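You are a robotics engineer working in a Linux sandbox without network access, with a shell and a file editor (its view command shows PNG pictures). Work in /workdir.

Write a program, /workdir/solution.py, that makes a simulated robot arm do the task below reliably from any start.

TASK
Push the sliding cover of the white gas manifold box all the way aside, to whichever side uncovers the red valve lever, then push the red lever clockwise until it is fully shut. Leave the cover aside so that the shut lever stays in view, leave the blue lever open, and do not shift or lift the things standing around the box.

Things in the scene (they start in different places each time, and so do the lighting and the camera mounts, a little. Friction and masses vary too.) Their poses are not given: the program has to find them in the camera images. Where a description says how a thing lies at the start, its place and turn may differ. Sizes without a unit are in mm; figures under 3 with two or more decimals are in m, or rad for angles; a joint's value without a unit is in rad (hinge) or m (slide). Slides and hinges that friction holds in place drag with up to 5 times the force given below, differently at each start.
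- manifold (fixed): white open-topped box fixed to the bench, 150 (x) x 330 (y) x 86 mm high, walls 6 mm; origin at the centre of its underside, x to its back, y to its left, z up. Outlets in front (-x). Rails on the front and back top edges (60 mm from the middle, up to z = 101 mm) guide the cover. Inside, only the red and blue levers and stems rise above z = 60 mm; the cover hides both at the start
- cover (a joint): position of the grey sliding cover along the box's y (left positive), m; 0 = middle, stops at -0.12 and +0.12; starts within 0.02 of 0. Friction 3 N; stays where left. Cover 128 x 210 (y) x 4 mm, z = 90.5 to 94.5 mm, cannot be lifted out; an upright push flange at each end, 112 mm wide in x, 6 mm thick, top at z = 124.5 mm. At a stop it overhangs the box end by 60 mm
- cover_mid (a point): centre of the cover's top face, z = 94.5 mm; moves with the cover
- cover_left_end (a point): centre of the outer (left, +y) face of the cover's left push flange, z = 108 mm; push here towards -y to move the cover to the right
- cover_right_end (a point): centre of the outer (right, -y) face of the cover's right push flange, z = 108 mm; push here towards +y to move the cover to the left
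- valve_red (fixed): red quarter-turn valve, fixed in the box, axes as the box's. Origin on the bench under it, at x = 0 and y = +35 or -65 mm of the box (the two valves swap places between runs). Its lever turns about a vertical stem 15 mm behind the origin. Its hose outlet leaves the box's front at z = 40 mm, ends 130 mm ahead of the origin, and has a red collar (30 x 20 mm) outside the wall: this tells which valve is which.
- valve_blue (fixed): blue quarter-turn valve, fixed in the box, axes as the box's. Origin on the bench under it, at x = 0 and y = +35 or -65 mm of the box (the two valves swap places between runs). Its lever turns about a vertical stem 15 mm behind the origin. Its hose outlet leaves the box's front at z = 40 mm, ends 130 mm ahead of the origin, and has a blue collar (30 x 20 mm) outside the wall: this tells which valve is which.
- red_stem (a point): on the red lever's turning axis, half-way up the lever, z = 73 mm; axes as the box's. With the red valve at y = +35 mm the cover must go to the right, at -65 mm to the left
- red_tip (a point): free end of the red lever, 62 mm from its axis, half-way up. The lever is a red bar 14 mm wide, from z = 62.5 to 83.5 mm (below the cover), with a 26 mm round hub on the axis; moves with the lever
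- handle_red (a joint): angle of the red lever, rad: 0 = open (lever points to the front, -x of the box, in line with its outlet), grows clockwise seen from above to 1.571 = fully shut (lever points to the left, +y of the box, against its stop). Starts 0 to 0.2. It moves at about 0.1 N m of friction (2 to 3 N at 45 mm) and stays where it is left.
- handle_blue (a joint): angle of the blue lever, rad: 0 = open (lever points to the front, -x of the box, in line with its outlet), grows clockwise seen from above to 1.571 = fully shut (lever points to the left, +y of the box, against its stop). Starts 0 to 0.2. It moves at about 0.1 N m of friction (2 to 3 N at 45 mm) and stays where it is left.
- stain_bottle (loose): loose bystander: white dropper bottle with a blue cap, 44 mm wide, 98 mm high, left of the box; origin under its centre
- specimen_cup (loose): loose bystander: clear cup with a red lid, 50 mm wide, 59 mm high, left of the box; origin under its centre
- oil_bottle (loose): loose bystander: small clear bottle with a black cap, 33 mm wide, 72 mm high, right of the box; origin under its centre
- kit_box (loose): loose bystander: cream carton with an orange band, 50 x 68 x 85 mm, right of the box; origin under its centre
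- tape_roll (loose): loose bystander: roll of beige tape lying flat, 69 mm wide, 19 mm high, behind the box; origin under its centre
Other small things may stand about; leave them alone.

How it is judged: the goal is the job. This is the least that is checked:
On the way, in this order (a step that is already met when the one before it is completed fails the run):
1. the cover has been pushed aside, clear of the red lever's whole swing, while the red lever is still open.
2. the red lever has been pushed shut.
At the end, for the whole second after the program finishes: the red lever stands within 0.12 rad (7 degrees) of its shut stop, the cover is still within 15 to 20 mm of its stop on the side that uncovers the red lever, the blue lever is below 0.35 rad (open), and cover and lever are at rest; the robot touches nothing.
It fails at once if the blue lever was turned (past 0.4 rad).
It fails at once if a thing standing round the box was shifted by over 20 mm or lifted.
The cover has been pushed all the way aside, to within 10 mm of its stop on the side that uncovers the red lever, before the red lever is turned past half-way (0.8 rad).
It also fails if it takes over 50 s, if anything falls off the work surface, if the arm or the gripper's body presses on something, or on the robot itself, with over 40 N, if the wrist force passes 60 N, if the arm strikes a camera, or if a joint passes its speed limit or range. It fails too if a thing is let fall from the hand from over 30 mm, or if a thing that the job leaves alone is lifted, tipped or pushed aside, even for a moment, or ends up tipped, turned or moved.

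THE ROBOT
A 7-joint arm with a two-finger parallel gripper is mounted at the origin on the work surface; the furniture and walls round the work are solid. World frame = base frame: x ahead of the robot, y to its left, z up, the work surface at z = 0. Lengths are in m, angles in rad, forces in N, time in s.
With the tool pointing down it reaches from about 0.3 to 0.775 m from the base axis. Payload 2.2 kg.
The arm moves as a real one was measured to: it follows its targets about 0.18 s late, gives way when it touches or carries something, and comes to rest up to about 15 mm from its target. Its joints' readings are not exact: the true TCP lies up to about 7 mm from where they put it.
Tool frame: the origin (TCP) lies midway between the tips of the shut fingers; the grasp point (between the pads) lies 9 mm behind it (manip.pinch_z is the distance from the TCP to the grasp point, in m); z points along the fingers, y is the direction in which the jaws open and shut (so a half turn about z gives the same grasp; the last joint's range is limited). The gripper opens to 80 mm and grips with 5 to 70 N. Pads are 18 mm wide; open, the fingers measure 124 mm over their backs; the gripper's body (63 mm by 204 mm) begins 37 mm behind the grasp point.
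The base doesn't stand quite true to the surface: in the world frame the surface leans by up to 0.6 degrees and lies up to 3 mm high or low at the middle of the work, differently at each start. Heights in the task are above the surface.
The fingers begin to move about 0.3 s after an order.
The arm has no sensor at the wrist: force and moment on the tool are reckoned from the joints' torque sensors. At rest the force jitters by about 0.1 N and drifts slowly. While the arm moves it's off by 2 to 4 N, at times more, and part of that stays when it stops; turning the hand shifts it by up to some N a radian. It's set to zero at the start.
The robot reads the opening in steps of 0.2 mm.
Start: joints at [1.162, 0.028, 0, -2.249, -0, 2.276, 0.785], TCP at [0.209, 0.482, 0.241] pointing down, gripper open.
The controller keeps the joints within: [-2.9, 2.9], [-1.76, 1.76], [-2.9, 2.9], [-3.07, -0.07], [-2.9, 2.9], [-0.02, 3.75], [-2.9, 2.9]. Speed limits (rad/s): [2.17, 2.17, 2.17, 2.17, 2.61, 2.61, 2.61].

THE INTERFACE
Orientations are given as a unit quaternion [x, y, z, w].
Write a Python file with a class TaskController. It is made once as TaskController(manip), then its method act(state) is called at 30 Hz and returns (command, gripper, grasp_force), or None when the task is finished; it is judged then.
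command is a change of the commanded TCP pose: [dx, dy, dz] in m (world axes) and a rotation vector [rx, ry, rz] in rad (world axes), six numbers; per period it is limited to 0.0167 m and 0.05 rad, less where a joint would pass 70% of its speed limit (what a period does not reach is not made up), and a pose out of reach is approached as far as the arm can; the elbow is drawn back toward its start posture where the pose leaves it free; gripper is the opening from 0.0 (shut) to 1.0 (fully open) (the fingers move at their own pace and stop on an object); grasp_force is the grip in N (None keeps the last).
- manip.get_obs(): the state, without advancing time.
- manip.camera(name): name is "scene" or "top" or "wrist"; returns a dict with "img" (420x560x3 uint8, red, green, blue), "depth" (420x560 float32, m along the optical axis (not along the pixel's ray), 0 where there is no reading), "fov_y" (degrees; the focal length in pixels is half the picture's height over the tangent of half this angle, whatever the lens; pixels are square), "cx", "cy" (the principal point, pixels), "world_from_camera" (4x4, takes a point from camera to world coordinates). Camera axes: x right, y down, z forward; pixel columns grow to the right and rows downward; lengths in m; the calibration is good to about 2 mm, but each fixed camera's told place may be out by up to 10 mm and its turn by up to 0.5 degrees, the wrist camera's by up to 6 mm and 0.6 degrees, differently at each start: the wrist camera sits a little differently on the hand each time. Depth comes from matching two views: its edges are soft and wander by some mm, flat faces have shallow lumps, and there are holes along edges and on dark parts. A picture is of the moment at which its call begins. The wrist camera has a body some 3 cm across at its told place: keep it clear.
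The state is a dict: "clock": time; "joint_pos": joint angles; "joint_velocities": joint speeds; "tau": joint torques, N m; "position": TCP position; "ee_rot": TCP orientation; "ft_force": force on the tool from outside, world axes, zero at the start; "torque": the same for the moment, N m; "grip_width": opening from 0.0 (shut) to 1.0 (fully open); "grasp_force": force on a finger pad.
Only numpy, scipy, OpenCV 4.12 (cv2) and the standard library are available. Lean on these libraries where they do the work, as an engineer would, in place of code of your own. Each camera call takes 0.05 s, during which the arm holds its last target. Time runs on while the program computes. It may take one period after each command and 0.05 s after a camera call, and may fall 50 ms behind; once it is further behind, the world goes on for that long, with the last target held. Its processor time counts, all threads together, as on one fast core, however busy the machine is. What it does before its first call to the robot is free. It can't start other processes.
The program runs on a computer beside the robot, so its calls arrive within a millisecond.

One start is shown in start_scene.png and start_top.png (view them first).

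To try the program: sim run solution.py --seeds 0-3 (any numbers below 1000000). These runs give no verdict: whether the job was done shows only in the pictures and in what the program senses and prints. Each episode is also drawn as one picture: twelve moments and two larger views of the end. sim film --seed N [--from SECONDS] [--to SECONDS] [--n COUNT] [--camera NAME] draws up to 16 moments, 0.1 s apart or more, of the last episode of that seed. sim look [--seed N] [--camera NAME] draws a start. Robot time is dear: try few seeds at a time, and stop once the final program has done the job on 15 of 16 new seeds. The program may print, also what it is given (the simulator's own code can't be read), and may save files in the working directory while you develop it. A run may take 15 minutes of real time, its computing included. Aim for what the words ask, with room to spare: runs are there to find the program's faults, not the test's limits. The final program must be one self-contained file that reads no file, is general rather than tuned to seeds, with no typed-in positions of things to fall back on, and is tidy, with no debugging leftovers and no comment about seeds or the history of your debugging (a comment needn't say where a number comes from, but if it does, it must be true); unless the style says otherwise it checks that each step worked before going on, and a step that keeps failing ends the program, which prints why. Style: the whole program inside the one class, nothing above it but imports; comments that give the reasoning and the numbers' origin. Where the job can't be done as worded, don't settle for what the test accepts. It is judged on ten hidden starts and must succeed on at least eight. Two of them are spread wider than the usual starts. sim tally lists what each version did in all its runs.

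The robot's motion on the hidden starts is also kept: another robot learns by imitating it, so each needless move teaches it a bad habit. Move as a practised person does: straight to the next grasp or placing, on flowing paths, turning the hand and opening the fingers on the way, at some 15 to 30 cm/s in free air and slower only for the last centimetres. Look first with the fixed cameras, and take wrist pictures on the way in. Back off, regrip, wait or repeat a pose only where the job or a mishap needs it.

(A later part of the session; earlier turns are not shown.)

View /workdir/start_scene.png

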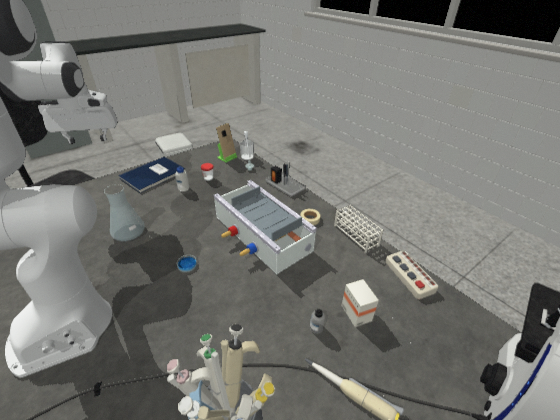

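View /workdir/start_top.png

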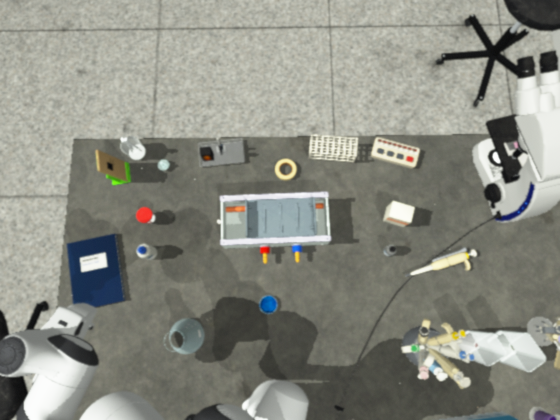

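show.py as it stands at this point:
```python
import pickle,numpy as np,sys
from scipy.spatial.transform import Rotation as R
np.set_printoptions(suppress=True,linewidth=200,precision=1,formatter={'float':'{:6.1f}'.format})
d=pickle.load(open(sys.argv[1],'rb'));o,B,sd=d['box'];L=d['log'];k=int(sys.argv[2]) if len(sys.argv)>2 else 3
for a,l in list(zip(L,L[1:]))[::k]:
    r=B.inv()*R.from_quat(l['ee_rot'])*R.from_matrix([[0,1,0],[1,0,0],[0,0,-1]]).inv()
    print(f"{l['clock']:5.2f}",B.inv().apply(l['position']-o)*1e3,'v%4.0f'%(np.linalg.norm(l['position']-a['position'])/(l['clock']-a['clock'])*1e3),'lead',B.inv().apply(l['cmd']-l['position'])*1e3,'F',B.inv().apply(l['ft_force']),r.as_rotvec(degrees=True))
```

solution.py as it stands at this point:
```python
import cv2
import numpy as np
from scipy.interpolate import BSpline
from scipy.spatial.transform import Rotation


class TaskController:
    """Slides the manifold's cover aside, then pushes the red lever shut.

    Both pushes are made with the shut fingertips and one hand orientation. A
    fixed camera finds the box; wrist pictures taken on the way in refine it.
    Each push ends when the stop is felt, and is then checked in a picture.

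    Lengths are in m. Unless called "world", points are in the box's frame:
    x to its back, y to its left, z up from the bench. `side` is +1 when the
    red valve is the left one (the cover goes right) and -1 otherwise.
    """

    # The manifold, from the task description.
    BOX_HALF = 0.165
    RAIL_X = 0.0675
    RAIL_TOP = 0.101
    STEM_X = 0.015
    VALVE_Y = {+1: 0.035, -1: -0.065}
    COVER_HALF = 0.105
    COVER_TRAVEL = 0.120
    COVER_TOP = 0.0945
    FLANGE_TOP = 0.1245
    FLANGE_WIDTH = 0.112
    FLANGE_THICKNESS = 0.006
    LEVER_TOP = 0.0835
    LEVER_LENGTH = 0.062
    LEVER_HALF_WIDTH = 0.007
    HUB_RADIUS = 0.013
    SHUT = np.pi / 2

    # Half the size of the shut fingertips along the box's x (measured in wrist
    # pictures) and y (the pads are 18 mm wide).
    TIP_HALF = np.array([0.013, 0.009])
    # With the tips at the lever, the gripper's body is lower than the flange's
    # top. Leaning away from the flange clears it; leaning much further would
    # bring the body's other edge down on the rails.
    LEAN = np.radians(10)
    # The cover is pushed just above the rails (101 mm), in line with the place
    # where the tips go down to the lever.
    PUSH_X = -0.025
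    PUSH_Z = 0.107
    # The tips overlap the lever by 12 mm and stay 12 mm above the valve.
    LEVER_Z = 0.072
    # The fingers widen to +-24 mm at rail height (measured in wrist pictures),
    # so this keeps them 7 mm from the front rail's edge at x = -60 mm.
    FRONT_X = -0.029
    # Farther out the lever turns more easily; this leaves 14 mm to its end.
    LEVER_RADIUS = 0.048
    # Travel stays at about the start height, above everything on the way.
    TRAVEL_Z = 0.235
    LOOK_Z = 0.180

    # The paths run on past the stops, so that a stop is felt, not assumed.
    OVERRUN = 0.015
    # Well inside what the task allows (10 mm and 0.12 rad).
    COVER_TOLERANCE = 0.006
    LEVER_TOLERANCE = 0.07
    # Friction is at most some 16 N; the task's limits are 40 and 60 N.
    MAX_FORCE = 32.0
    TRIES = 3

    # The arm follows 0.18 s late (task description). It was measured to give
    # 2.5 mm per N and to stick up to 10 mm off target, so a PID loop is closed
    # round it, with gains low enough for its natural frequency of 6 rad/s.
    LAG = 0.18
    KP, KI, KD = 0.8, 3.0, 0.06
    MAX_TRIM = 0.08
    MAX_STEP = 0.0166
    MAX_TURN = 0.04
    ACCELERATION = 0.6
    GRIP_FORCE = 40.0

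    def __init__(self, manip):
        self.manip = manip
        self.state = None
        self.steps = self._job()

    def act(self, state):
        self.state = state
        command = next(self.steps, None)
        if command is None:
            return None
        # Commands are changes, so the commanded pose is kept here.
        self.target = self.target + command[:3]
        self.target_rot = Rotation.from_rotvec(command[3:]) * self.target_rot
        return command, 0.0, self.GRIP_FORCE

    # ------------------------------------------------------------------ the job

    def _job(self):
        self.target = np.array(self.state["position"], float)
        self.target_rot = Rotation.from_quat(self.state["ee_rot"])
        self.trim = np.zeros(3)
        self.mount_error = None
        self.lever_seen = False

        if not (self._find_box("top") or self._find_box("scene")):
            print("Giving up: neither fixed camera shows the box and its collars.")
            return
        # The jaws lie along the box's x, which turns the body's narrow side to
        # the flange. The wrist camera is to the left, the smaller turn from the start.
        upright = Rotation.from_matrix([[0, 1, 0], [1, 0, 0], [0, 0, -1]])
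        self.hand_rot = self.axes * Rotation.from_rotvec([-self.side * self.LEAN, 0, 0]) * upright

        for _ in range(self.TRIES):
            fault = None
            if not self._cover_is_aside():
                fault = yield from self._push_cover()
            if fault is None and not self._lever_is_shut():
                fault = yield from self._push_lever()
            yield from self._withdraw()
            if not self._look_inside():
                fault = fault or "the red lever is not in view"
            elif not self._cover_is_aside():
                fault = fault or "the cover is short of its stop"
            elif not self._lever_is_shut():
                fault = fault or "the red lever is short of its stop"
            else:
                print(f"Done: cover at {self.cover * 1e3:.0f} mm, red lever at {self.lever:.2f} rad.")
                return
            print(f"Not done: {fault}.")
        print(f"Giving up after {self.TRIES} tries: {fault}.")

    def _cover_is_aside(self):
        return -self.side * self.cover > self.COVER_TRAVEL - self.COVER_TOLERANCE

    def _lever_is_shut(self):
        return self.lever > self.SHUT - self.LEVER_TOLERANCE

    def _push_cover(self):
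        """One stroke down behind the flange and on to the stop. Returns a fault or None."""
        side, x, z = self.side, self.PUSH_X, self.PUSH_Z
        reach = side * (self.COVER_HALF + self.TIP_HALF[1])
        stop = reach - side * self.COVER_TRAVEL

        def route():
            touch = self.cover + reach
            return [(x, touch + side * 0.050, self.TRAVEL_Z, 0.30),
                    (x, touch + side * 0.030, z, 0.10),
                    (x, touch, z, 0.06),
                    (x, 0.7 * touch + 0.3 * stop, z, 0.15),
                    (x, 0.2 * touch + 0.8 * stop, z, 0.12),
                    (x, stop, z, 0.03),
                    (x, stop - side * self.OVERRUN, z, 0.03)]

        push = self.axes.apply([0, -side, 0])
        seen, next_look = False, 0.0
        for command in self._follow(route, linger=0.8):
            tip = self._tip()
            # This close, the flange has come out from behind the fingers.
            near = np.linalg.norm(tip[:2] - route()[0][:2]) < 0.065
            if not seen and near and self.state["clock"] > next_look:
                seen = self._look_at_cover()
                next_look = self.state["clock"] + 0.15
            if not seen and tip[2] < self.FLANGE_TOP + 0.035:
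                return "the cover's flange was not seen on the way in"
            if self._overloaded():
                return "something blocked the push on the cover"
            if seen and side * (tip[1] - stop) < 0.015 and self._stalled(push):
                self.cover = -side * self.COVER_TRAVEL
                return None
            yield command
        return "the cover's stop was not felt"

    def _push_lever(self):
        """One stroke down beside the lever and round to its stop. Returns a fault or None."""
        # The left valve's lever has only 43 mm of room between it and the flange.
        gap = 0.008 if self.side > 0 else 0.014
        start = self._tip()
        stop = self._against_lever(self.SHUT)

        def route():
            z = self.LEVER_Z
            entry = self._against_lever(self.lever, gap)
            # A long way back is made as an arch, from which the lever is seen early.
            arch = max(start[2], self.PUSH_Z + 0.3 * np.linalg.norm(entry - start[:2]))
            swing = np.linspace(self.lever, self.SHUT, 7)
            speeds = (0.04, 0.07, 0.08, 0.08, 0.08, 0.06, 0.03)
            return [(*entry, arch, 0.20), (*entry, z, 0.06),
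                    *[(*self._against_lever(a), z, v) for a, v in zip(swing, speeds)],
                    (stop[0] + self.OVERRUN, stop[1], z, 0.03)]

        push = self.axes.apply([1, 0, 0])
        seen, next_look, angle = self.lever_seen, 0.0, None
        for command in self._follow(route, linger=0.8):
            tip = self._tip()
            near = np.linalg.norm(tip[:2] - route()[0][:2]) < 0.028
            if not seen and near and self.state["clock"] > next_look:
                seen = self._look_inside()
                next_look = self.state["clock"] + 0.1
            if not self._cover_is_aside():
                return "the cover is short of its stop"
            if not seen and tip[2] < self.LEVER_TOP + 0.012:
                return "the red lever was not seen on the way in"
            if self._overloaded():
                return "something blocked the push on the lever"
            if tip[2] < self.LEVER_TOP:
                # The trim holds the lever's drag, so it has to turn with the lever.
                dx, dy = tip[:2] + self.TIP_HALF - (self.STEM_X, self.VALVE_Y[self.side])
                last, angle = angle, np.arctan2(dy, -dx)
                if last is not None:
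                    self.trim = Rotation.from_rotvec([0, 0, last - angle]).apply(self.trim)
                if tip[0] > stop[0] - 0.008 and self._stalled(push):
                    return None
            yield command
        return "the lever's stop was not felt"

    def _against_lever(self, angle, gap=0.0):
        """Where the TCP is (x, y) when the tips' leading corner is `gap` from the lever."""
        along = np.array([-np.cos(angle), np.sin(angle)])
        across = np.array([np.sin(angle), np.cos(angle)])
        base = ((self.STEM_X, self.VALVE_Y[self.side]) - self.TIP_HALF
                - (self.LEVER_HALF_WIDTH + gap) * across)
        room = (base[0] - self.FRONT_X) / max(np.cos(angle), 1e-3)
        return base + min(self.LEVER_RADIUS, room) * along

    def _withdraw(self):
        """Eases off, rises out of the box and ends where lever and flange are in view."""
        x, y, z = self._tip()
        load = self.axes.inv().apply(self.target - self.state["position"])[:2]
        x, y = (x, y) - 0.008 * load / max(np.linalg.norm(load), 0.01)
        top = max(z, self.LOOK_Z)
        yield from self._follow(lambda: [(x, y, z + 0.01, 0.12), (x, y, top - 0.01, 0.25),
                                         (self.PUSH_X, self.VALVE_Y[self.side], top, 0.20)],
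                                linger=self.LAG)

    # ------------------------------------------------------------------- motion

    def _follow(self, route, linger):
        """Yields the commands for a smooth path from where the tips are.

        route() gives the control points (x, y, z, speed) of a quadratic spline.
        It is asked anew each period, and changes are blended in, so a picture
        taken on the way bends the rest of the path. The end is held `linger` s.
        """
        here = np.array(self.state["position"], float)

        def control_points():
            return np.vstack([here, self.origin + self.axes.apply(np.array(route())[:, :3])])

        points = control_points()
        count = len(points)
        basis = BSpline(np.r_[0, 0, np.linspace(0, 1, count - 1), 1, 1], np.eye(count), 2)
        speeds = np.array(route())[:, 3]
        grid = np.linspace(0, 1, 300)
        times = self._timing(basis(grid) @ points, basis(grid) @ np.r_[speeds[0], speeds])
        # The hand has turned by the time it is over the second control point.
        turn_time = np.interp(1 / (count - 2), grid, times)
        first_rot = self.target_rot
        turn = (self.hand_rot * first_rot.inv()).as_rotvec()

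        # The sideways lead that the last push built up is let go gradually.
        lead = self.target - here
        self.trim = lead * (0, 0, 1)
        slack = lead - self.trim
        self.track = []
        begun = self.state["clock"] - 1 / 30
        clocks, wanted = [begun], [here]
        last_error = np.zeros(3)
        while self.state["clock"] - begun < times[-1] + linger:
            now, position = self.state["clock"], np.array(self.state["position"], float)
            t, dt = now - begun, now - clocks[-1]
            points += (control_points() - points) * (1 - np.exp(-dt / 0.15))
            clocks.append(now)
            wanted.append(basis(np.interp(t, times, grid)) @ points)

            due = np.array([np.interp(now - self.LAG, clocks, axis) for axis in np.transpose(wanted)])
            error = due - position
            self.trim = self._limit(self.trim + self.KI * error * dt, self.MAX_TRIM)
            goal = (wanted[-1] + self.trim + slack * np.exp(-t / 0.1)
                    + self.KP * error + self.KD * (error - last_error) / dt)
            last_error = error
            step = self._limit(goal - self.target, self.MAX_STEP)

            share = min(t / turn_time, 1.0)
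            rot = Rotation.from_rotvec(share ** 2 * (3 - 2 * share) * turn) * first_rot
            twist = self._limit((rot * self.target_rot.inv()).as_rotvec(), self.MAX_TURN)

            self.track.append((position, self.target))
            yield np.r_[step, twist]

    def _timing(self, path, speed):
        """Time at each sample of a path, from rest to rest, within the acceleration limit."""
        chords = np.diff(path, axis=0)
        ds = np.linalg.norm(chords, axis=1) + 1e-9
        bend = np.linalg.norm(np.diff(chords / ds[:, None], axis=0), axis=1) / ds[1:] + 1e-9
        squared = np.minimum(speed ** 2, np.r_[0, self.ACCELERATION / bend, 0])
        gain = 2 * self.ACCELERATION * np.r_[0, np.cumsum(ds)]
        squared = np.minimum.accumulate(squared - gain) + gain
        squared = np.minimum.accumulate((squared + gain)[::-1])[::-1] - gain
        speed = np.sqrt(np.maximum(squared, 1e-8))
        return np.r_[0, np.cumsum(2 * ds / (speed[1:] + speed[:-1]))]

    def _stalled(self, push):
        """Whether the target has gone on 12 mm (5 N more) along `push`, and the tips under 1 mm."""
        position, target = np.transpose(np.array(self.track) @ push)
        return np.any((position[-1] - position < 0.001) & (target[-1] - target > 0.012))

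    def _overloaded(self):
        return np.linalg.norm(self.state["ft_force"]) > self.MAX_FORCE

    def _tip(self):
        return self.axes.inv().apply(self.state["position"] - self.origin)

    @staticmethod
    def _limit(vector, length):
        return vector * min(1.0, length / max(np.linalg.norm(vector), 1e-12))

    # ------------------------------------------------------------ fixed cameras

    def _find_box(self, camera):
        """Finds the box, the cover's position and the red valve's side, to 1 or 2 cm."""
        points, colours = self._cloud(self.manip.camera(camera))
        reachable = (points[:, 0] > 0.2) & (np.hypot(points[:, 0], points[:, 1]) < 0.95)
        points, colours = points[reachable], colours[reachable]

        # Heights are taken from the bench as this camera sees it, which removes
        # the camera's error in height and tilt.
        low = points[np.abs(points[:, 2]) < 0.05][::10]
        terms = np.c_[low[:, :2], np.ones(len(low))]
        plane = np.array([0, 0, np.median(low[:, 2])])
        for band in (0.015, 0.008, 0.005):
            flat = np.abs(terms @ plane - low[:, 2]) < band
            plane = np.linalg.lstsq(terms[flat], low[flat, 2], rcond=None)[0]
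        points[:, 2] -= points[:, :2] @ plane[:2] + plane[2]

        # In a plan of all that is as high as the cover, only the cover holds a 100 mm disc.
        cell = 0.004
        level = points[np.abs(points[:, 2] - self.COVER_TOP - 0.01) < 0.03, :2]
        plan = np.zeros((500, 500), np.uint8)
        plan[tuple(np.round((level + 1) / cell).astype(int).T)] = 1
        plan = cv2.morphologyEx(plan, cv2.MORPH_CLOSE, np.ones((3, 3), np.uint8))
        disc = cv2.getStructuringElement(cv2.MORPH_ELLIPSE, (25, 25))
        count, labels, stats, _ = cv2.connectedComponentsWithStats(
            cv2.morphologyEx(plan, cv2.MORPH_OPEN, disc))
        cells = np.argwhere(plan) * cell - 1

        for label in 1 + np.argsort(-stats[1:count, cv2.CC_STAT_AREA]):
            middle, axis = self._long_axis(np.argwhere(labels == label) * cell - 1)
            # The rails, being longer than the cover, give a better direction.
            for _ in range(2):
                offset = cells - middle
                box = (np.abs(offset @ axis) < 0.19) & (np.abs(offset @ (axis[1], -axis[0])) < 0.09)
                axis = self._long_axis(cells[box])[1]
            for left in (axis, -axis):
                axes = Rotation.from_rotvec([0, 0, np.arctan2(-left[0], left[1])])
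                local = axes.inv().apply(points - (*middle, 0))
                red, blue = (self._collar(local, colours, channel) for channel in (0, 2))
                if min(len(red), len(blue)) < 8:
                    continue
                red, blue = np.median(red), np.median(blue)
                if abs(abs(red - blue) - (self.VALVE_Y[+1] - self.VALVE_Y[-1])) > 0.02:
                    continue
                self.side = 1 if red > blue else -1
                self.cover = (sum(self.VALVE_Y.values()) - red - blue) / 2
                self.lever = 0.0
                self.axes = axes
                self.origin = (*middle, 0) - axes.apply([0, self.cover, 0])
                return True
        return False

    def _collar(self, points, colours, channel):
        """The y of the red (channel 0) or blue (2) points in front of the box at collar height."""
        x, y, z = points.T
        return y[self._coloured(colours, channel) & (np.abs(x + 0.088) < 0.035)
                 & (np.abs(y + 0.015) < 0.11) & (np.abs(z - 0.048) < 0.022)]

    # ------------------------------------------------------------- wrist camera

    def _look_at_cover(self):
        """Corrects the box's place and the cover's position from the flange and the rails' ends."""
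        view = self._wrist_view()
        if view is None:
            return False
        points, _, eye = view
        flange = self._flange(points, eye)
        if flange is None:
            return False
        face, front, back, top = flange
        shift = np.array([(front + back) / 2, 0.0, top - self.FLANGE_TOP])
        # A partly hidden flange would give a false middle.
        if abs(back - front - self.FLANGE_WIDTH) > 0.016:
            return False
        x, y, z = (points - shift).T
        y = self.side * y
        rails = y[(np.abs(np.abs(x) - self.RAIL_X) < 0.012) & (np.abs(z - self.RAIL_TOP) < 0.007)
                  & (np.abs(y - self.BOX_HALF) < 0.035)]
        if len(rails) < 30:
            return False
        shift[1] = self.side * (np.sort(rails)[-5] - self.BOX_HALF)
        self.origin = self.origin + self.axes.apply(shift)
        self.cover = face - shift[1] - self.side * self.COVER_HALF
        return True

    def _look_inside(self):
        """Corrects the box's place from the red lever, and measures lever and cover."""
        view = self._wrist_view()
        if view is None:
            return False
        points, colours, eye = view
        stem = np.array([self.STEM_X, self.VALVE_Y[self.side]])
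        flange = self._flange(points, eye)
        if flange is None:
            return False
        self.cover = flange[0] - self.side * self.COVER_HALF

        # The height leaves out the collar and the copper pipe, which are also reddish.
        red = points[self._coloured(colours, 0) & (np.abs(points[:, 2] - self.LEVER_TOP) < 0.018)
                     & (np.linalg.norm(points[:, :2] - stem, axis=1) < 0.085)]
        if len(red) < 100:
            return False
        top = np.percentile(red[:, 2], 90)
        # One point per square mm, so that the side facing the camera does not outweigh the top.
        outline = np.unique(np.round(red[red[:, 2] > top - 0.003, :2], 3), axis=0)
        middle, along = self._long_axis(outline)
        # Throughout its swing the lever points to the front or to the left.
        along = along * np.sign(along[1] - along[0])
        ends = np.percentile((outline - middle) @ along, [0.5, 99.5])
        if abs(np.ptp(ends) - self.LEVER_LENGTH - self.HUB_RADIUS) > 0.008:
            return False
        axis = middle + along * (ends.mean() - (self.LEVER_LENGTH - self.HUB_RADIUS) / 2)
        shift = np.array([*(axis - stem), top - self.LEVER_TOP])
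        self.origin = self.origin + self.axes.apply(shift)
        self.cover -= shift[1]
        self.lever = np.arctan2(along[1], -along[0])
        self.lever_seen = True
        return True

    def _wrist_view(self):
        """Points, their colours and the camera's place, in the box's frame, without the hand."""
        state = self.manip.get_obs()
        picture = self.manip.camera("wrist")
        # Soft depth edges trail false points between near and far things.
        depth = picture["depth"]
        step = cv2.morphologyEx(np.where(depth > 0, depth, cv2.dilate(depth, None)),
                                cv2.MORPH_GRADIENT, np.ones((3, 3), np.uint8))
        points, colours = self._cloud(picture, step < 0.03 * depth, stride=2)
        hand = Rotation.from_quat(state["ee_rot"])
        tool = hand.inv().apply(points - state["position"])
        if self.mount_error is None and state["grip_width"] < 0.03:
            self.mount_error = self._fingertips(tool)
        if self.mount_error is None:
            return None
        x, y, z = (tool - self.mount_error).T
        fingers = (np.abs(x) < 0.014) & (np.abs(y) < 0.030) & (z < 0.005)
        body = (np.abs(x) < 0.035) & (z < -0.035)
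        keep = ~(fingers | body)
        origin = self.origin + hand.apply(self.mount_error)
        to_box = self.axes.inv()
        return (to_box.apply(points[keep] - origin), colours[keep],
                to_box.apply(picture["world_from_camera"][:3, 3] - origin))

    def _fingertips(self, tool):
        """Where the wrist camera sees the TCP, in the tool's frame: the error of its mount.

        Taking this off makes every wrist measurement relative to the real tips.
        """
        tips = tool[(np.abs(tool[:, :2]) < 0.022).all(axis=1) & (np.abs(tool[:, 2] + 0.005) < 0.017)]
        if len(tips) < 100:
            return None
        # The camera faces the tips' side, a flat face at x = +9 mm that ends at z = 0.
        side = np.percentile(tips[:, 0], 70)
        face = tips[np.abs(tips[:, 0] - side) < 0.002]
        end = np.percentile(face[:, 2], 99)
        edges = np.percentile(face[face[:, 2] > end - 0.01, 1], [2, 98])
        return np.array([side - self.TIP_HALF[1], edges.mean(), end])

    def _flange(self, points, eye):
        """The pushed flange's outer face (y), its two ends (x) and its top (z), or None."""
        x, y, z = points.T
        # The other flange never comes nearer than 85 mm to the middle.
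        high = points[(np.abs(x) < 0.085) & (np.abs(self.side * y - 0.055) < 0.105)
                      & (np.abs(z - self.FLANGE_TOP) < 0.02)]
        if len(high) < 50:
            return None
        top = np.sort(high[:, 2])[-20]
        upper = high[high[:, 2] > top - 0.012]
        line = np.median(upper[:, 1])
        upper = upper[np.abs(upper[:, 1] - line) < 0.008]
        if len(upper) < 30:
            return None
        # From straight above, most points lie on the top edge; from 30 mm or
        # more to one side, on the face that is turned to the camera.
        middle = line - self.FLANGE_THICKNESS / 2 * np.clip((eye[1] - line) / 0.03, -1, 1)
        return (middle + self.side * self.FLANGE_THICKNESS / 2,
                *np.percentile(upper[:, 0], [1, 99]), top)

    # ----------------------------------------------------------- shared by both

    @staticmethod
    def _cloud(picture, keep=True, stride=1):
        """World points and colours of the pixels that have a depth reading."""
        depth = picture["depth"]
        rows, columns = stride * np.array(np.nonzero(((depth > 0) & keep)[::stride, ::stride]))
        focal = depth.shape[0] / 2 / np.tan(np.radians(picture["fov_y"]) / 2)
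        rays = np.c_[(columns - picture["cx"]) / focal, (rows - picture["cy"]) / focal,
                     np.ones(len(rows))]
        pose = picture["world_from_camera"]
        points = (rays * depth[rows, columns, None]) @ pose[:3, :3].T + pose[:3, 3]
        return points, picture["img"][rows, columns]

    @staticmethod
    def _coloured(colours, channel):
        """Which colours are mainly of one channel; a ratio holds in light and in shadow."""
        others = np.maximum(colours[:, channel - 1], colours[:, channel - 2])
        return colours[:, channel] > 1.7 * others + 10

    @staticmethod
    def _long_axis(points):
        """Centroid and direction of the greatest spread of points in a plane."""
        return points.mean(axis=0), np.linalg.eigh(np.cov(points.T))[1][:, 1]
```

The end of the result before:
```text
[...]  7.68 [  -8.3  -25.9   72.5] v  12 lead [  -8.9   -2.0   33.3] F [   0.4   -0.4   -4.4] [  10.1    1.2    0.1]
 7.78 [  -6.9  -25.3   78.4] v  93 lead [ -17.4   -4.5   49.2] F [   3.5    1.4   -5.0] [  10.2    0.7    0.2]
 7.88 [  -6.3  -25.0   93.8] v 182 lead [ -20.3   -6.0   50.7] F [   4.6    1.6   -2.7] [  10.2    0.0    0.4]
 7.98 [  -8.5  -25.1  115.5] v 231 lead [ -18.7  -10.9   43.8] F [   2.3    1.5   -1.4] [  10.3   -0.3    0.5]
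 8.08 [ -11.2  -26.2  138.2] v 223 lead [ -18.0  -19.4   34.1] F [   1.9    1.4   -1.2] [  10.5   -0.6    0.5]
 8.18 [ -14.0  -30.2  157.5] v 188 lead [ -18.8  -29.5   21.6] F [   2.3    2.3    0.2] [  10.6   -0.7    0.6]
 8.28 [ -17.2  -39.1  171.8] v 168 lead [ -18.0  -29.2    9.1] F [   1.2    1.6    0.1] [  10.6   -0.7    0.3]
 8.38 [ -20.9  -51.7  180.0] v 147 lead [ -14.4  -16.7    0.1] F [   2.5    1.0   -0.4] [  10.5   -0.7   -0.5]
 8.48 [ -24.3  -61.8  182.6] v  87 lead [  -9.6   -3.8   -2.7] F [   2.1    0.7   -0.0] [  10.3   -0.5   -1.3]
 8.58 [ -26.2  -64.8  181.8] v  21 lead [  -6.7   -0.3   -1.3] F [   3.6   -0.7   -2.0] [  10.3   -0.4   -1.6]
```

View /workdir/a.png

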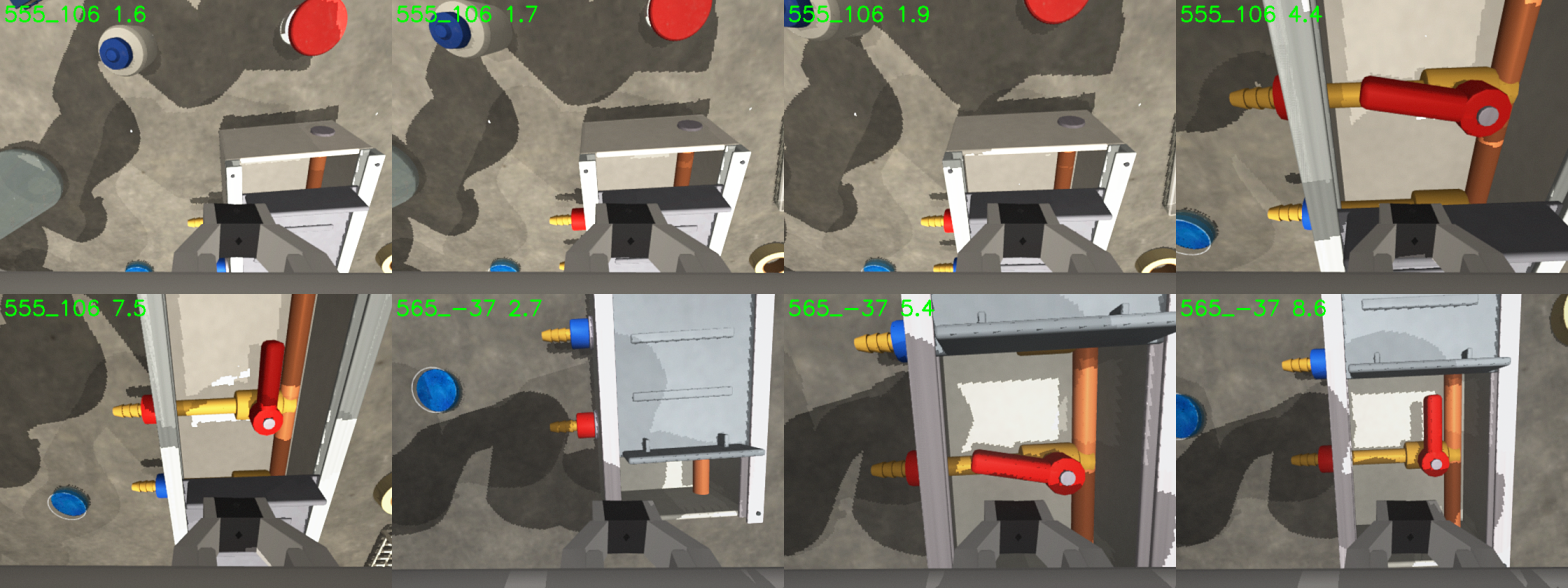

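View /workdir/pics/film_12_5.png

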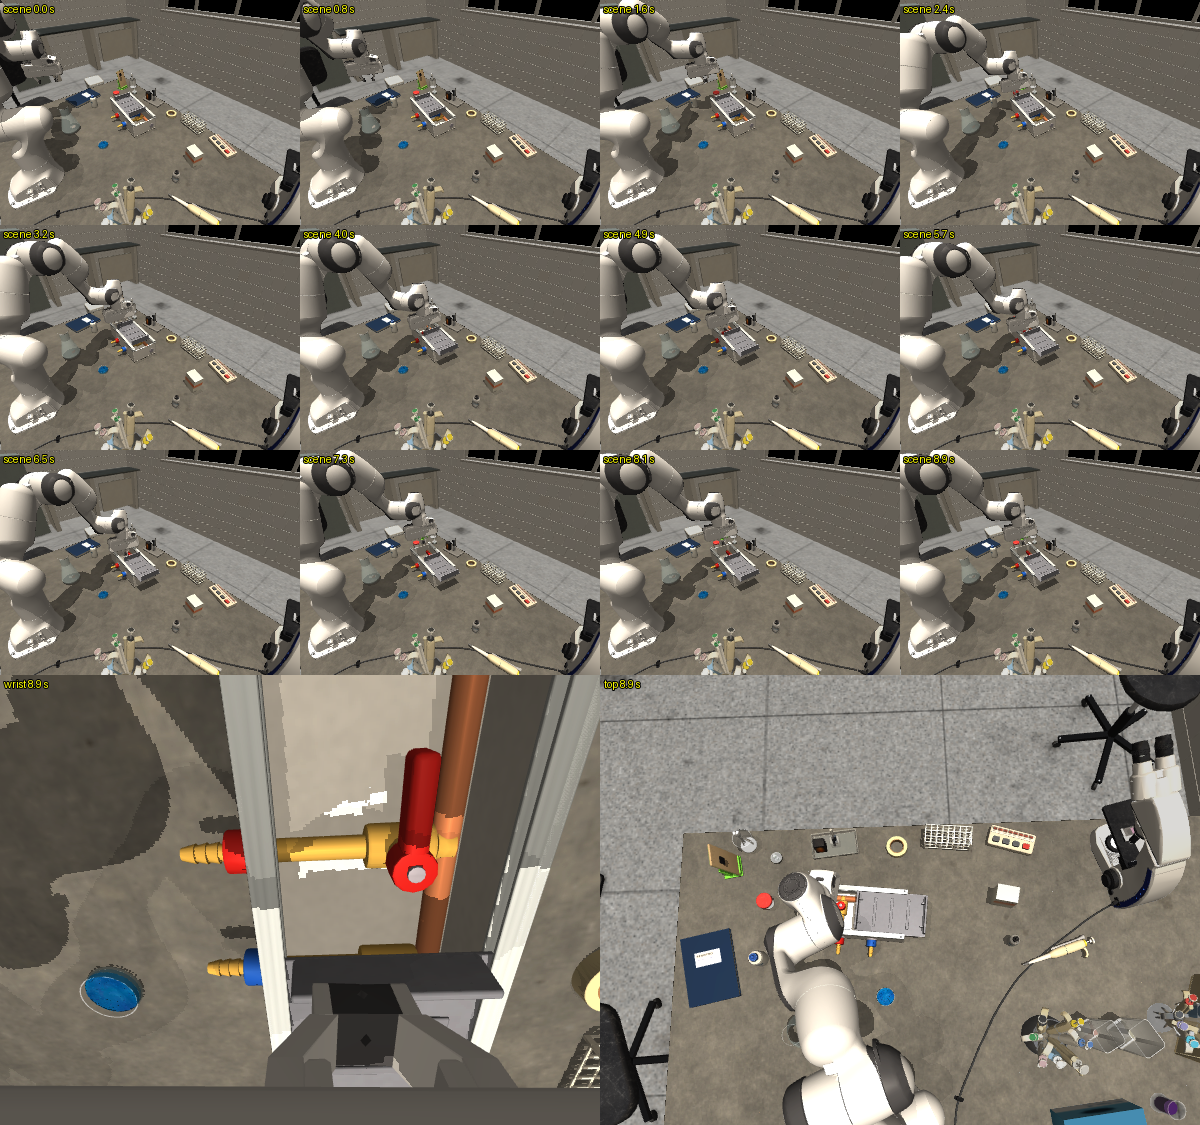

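```bash
cd /workdir; python3 - <<'E'
s=open('solution.py').read()
def rep(a,b):
    global s
    assert s.count(a)==1,a
    s=s.replace(a,b)
rep('''        position, target = np.transpose(np.array(self.track) @ push)
        return np.any((position[-1] - position < 0.001) & (target[-1] - target > 0.012))''',
'''        position, target = np.transpose(np.array(self.track[-20:]) @ push)
        return np.any((np.abs(position[-1] - position) < 0.001) & (target[-1] - target > 0.012))''')
rep('''"""Whether the target has gone on 12 mm (5 N more) along `push`, and the tips under 1 mm."""''','''"""Whether the target lately went 12 mm on (5 N more) along `push`, but the tips under 1 mm."""''')
rep('''            return [(x, touch + side * 0.050, self.TRAVEL_Z, 0.30),
                    (x, touch + side * 0.030, z, 0.10),
                    (x, touch, z, 0.06),
                    (x, 0.7 * touch + 0.3 * stop, z, 0.15),''','''            return [(x, touch + side * 0.028, self.TRAVEL_Z, 0.30),
                    (x, touch + side * 0.028, z, 0.08),
                    (x, touch, z, 0.05),
                    (x, 0.7 * touch + 0.3 * stop, z, 0.12),''')
rep('''            entry = self._against_lever(self.lever, gap)
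''','''            # Going down, the arm was measured to stray some 6 mm towards the front rail.
            entry = self._against_lever(self.lever, gap, inset=0.006)
''')
rep("def _against_lever(self, angle, gap=0.0):","def _against_lever(self, angle, gap=0.0, inset=0.0):")
rep('''is `gap` from the lever."""''','''is `gap` from the lever.

        The corner is as far out as the rail allows, less `inset`.
        """''')
rep("return base + min(self.LEVER_RADIUS, room) * along","return base + (min(self.LEVER_RADIUS, room) - inset) * along")
rep("(*entry, arch, 0.20), (*entry, z, 0.06)","(*entry, arch, 0.18), (*entry, z, 0.04)")
rep("speeds = (0.04, 0.07, 0.08, 0.08, 0.08, 0.06, 0.03)","speeds = (0.04, 0.05, 0.07, 0.08, 0.07, 0.05, 0.03)")
rep("tip[0] > stop[0] - 0.008","tip[0] > stop[0] - 0.010")
rep("(x, y) - 0.008 * load","(x, y) - 0.012 * load")
rep("""    # Friction is at most some 16 N; the task's limits are 40 and 60 N.
    MAX_FORCE = 32.0""","""    # Above what the stiffest lever needs (some 25 N), below the task's 40 N.
    MAX_FORCE = 37.0""")
rep("MAX_TRIM = 0.08","MAX_TRIM = 0.10")
rep('''            wanted.append(basis(np.interp(t, times, grid)) @ points)
''','''            before, present, after = basis(np.interp([t - 0.1, t, t + 0.1], times, grid)) @ points
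            wanted.append(present)
''')
rep('''            self.trim = self._limit(self.trim + self.KI * error * dt, self.MAX_TRIM)
            goal = (wanted[-1] + self.trim + slack * np.exp(-t / 0.1)
''','''            # Pressed on something, the tips stick to it: an error across the
            # path is then hardly integrated, which would only load them sideways.
            heading = basis(np.interp(t - self.LAG, times, grid), 1) @ points
            along = heading * (error @ heading) / (heading @ heading + 1e-12)
            across = (error - along) * (0.2 if np.linalg.norm(self.state["ft_force"]) > 7 else 1)
            self.trim = self._limit(self.trim + self.KI * (along + across) * dt, self.MAX_TRIM)
            # The path's second difference makes up for the arm's inertia.
            goal = (present + (before - 2 * present + after) + self.trim + slack * np.exp(-t / 0.1)
''')
open('solution.py','w').write(s)
E
cat > summ.py <<'E'
import pickle,numpy as np,sys
for f in sys.argv[1:]:
    d=pickle.load(open(f,'rb'));o,B,sd=d['box'];L=d['log']
    P=B.inv().apply(np.array([l['position'] for l in L])-o)*1e3;F=B.inv().apply(np.array([l['ft_force'] for l in L]));t=np.array([l['clock'] for l in L])
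    i=np.argmax(P[:,2]<95);low=P[:,2]<85;cov=(np.arange(len(t))<i-20)&(P[:,2]<125)
    push=cov&(abs(F[:,1])>4)
    print(f,sd,'T %.1f'%t[-1],'cover z %.0f..%.0f x %.0f..%.0f yend %.1f'%(P[cov,2].min(),P[push,2].max(),P[cov,0].min(),P[cov,0].max(),sd*(sd*P[push,1]).min()),'F',abs(F[cov]).max(0).round(),'| lever zmin %.0f xmin %.0f xmax %.1f y %.0f..%.0f'%(P[low,2].min(),P[low,0].min(),P[low,0].max(),P[low,1].min(),P[low,1].max()),'zmax %.0f'%P[low&(np.linalg.norm(F[:,:2],axis=1)>5),2].max(),'F',abs(F[low]).max(0).round())
E
rm ex/r_*; cat solution.py hook.py > dev.py; sim run dev.py --seeds 4-7; python3 summ.py ex/r_*; python3 show.py ex/r_55?_10?.pkl | tail -58
```

```text
seed 4: ran (10.77 s)
  peaks (forces smoothed over 0.04 s; joint_speed as a share of its limit): {'wrist_N': 18.51, 'joint_speed': 0.41}
  printed:
    box [552.2 -29.7   0. ] yaw -13.1 side -1 cover 14
    2.62 _look_at_cover True tip [-79.  -79.9 202.7] shift [14.4  0.9  2.5] cover 6.9 lever 0.000 [ 0.6 -0.3 -1.3]
    5.90 _look_inside True tip [-20.  -66.4 120.9] shift [ 1.  -1.9 -0.8] cover 120.3 lever 0.172 None
    9.42 _look_inside True tip [-24.7 -64.  183.6] shift [-1.1 -2.5  0.3] cover 121.6 lever 1.574 None
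    Done: cover at 122 mm, red lever at 1.57 rad.
    /workdir/ex/r_565_-36.pkl
seed 5: ran (9.27 s)
  peaks (forces smoothed over 0.04 s; joint_speed as a share of its limit): {'wrist_N': 25.21, 'joint_speed': 0.29}
  printed:
    box [548.7 104.6   0. ] yaw -7.7 side 1 cover 25
    1.58 _look_at_cover True tip [-85.4 187.3 209.3] shift [5.5 2.7 2.5] cover 17.6 lever 0.000 [ 3.2  1.1 -2.9]
    4.63 _look_inside True tip [-19.   -8.5 105.8] shift [ 0.1  0.2 -3.4] cover -121.1 lever 0.148 None
    7.92 _look_inside True tip [-25.3  35.7 183.3] shift [ 1.  -0.5  1.1] cover -121.3 lever 1.556 None
    Done: cover at -121 mm, red lever at 1.56 rad.
    /workdir/ex/r_556_106.pkl
seed 6: ran (10.1 s)
  peaks (forces smoothed over 0.04 s; joint_speed as a share of its limit): {'wrist_N': 20.52, 'joint_speed': 0.28}
  printed:
    box [ 635.4 -122.8    0. ] yaw -2.2 side 1 cover 16
    2.32 _look_at_cover True tip [-79.  200.4 202.8] shift [11.3 -3.7  3.5] cover 17.9 lever 0.000 [-0.   1.5 -9.7]
    5.23 _look_inside True tip [-20.1  -6.1 107.2] shift [-4.8 -1.2 -2.5] cover -120.6 lever 0.182 None
    8.75 _look_inside True tip [-26.1  33.2 181.9] shift [ 0.1 -1.4  0.8] cover -119.7 lever 1.595 None
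    Done: cover at -120 mm, red lever at 1.60 rad.
    /workdir/ex/r_642_-129.pkl
seed 7: ran (10.43 s)
  peaks (forces smoothed over 0.04 s; joint_speed as a share of its limit): {'wrist_N': 22.3, 'joint_speed': 0.41}
  printed:
    box [551.8 131.1   0. ] yaw -8.4 side -1 cover -0
    2.18 _look_at_cover True tip [-75.8 -96.2 206.6] shift [6.3 0.2 1.8] cover -6.7 lever 0.000 [-0.5 -2.1 -6.8]
    5.63 _look_inside True tip [-19.4 -66.2 120.7] shift [ 0.2 -1.1 -1.1] cover 120.3 lever 0.082 None
    9.08 _look_inside True tip [-25.6 -65.1 183.8] shift [-0.1 -2.   0.3] cover 121.2 lever 1.573 None
    Done: cover at 121 mm, red lever at 1.57 rad.
    /workdir/ex/r_558_127.pkl
seed 4 drawn, picture: /workdir/pics/film_16_4.png
seed 5 drawn, picture: /workdir/pics/film_16_5.png
seed 6 drawn, picture: /workdir/pics/film_16_6.png
seed 7 drawn, picture: /workdir/pics/film_16_7.png
4 run
ex/r_556_106.pkl 1 T 7.9 cover z 103..105 x -21..-19 yend -7.8 F [10. 18. 11.] | lever zmin 70 xmin -29 xmax -9.6 y 18..68 zmax 74 F [19. 23. 10.]
ex/r_558_127.pkl -1 T 9.1 cover z 104..106 x -24..-16 yend 8.1 F [ 8. 29.  9.] | lever zmin 71 xmin -32 xmax -8.2 y -91..-26 zmax 72 F [15.  9.  8.]
ex/r_565_-36.pkl -1 T 9.4 cover z 102..104 x -23..-16 yend 8.6 F [ 7. 20. 10.] | lever zmin 71 xmin -30 xmax -7.2 y -87..-23 zmax 72 F [12.  8.  7.]
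ex/r_642_-129.pkl 1 T 8.8 cover z 104..106 x -20..-13 yend -4.5 F [4. 8. 7.] | lever zmin 69 xmin -27 xmax -5.3 y 21..76 zmax 75 F [23. 19.  7.]
 2.13 [ -19.3  155.4  153.2] v 126 lead [   1.2    4.7  -30.2] F [   0.6   -1.4   -0.6] [ -10.0    0.3   -2.0]
 2.23 [ -21.6  159.9  141.2] v 131 lead [   3.8   -8.6  -28.4] F [  -2.7    0.7    0.8] [ -10.0    0.4   -1.4]
 2.33 [ -21.3  160.5  128.5] v 128 lead [  -0.0  -13.5  -18.7] F [   1.8    0.5    0.5] [ -10.1    0.3   -1.2]
 2.43 [ -19.5  156.1  117.1] v 119 lead [  -5.1  -11.0  -10.7] F [   0.2    1.1   -0.3] [ -10.3    0.3   -1.4]
 2.53 [ -19.2  150.6  110.0] v  75 lead [  -6.7  -12.0   -5.7] F [   0.3   -0.7    1.1] [ -10.4    0.3   -1.6]
 2.63 [ -19.9  146.7  105.9] v  52 lead [  -7.1  -18.2    2.8] F [   0.8   -0.5   -0.6] [ -10.4    0.3   -1.6]
 2.73 [ -20.0  142.0  103.1] v  60 lead [  -9.1  -20.9    8.7] F [   0.1    0.1   -1.0] [ -10.5    0.2   -1.7]
 2.83 [ -20.1  135.0  103.0] v  76 lead [ -10.8  -19.8    9.0] F [   0.1    1.8   -0.2] [ -10.7    0.2   -1.8]
 2.93 [ -20.4  131.6  104.0] v   6 lead [ -11.0  -32.6    8.5] F [   4.2    5.9   -3.6] [ -10.2   -0.1   -1.8]
 3.03 [ -20.3  131.2  104.0] v   5 lead [ -11.6  -48.4    8.8] F [   4.4   12.7   -5.9] [  -9.6   -0.6   -1.5]
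 3.13 [ -20.3  128.0  104.0] v  56 lead [ -12.0  -60.1    9.2] F [   3.5   14.0   -4.6] [  -9.1   -1.0   -1.2]
 3.23 [ -20.1  117.5  103.9] v 125 lead [ -12.7  -59.7    9.8] F [   4.2   12.5   -6.1] [  -8.9   -1.1   -1.1]
 3.33 [ -19.9  103.4  103.7] v 143 lead [ -13.5  -55.8   10.4] F [   2.4   12.4   -7.1] [  -8.9   -1.0   -1.1]
 3.43 [ -19.7   90.1  103.6] v 126 lead [ -14.3  -55.4   10.9] F [   4.2   12.0   -8.3] [  -8.9   -1.0   -1.2]
 3.53 [ -19.5   78.5  103.5] v 115 lead [ -15.0  -57.5   11.5] F [   3.9   13.0   -7.9] [  -8.9   -1.0   -1.1]
 3.63 [ -19.3   66.6  103.3] v 122 lead [ -15.7  -58.0   12.1] F [   4.0   12.9   -8.6] [  -8.9   -1.0   -1.1]
 3.73 [ -19.2   53.9  103.2] v 130 lead [ -16.5  -55.6   12.6] F [   5.0   12.4  -11.2] [  -9.0   -1.0   -1.0]
 3.83 [ -19.0   41.1  103.2] v 124 lead [ -17.1  -52.6   13.0] F [   6.9   11.2   -9.6] [  -9.0   -1.1   -1.0]
 3.93 [ -18.8   29.6  103.1] v 110 lead [ -17.9  -49.9   13.6] F [   7.2   11.8   -9.9] [  -9.0   -1.1   -1.0]
 4.03 [ -18.7   19.5  103.0] v  97 lead [ -18.6  -47.5   14.2] F [   8.8   12.1   -9.0] [  -9.1   -1.2   -1.0]
 4.13 [ -18.8   10.6  103.3] v  85 lead [ -18.5  -44.3   13.8] F [   7.7   11.8  -10.3] [  -9.1   -1.2   -1.0]
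 4.23 [ -19.3    3.1  103.9] v  71 lead [ -18.0  -40.7   12.9] F [   7.2   12.0   -9.7] [  -9.1   -1.2   -0.9]
 4.33 [ -19.7   -2.8  104.4] v  54 lead [ -17.7  -38.3   12.3] F [   7.6   12.7   -8.1] [  -9.1   -1.2   -0.9]
 4.43 [ -20.0   -7.3  104.8] v  42 lead [ -17.8  -37.3   12.1] F [   9.7   12.4   -7.1] [  -9.1   -1.2   -0.9]
 4.53 [ -20.0   -7.7  104.8] v   1 lead [ -18.1  -45.4   12.5] F [   9.1   16.6   -8.0] [  -9.0   -1.4   -0.7]
 4.63 [ -20.0   -7.9  104.7] v   2 lead [ -14.6  -32.9   14.4] F [   9.2   19.8   -8.8] [  -8.8   -1.6   -0.5]
 4.78 [ -20.1   -7.5  104.8] v  13 lead [  -4.5    0.3   11.3] F [   9.8   12.4   -7.2] [  -8.5   -1.9   -0.3]
 4.88 [ -21.7   -6.6  106.0] v  34 lead [   0.2   14.3    6.0] F [  -0.3   -0.5   -0.9] [  -8.7   -1.4   -0.2]
 4.98 [ -23.4   -3.9  108.4] v  55 lead [   0.3   25.5   -4.3] F [   0.4   -1.9   -0.1] [  -9.1   -0.6    0.0]
 5.08 [ -24.1    5.1  110.7] v 109 lead [   0.6   16.2  -20.2] F [   0.7   -0.7    1.7] [  -9.0   -0.4    0.2]
 5.18 [ -26.3   15.3  108.5] v 103 lead [   5.7    1.4  -35.9] F [   0.4    0.0    1.9] [  -8.9   -0.3    0.3]
 5.28 [ -29.1   18.8   98.8] v 123 lead [   9.9    0.8  -29.6] F [   0.9   -0.2    0.5] [  -9.2    0.1    0.4]
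 5.38 [ -29.2   17.8   84.7] v 142 lead [   8.6    6.5  -13.9] F [   1.4    0.4   -1.5] [  -9.4    0.4    0.4]
 5.48 [ -28.5   17.9   74.2] v  84 lead [   5.8   10.5   -3.5] F [   1.5   -3.6   -1.8] [  -9.7    0.6    0.3]
 5.58 [ -27.6   19.9   70.1] v  36 lead [   1.2   13.7    1.5] F [   2.1   -2.4   -1.5] [  -9.7    0.7    0.3]
 5.68 [ -27.3   21.4   69.9] v   4 lead [  -0.3   21.8    0.8] F [   0.4   -8.3   -1.0] [  -9.8    0.6    0.1]
 5.78 [ -27.5   21.8   69.9] v   7 lead [   0.5   32.0    0.9] F [   2.1  -11.1   -0.4] [  -9.8    0.6   -0.1]
 5.88 [ -27.6   22.2   70.0] v   5 lead [   0.9   44.8    0.8] F [   2.2  -14.4   -0.6] [ -10.0    0.6   -0.5]
 5.98 [ -27.6   22.7   70.1] v   6 lead [   1.7   60.7    0.5] F [   1.4  -17.7    0.4] [ -10.4    0.8   -0.8]
 6.08 [ -27.9   25.9   70.4] v  51 lead [   5.2   71.1    0.0] F [   0.8  -20.5   -1.3] [ -10.9    1.2   -1.1]
 6.18 [ -26.9   34.1   70.6] v  95 lead [  11.4   67.8   -0.3] F [   0.0  -23.3   -1.1] [ -11.3    1.4   -1.3]
 6.28 [ -23.3   42.0   70.7] v  78 lead [  16.1   64.8   -0.6] F [  -2.2  -23.1    1.0] [ -11.7    1.4   -1.5]
 6.38 [ -20.7   49.0   71.5] v  83 lead [  27.0   55.8   -2.3] F [  -6.1  -18.2    2.8] [ -12.0    1.7   -1.3]
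 6.48 [ -17.7   59.2   72.6] v 116 lead [  33.9   32.5   -4.5] F [  -5.1  -13.3    2.5] [ -12.1    1.9   -0.8]
 6.58 [ -11.6   67.0   73.0] v  85 lead [  30.9   16.4   -4.6] F [  -9.2  -12.2    3.2] [ -12.0    1.7   -0.5]
 6.68 [  -9.9   67.3   73.2] v  12 lead [  38.4   16.9   -5.8] F [ -11.9   -9.7    2.9] [ -12.4    2.0   -0.5]
 6.78 [  -9.6   67.2   73.2] v   3 lead [  26.6   11.4   -1.5] F [ -17.4   -9.6    6.7] [ -12.5    2.2   -0.6]
 6.88 [  -9.9   67.1   73.3] v   9 lead [   7.5    3.4    4.8] F [ -16.3   -8.1    6.1] [ -12.8    2.7   -0.7]
 6.98 [ -10.3   66.9   73.4] v   6 lead [  -1.7   -0.8   13.2] F [ -10.0   -5.0    1.2] [ -12.7    2.6   -0.7]
 7.08 [ -10.6   67.0   73.6] v   5 lead [ -11.3   -5.1   33.3] F [  -4.3   -3.7   -3.5] [ -12.3    2.2   -0.6]
 7.18 [ -10.0   68.0   77.7] v  76 lead [ -20.3  -11.4   53.0] F [  -0.3   -1.4   -3.2] [ -11.7    1.4   -0.6]
 7.28 [  -9.0   69.1   93.1] v 190 lead [ -27.2  -19.1   51.5] F [   0.3    0.1   -4.9] [ -10.9    0.5   -0.7]
 7.38 [ -11.3   67.9  115.6] v 237 lead [ -24.9  -21.1   37.7] F [   2.7   -1.0   -1.2] [ -10.3   -0.2   -1.0]
 7.48 [ -16.0   63.8  136.7] v 205 lead [ -18.8  -20.1   32.6] F [   1.8    1.2   -0.3] [ -10.0   -0.5   -1.4]
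 7.58 [ -19.5   59.3  153.0] v 160 lead [ -16.6  -22.9   29.4] F [   1.0   -1.2   -1.6] [  -9.8   -0.6   -1.6]
 7.68 [ -21.1   54.3  166.9] v 145 lead [ -17.8  -28.0   18.4] F [   0.0   -0.6   -0.3] [  -9.8   -0.5   -1.7]
 7.78 [ -22.4   47.5  177.9] v 122 lead [ -18.3  -26.8    4.8] F [  -0.6    1.2   -0.7] [  -9.7   -0.5   -1.8]
 7.88 [ -24.3   38.6  182.9] v 100 lead [ -15.0  -12.2   -1.7] F [   0.5    0.4    0.6] [  -9.6   -0.4   -1.9]
```

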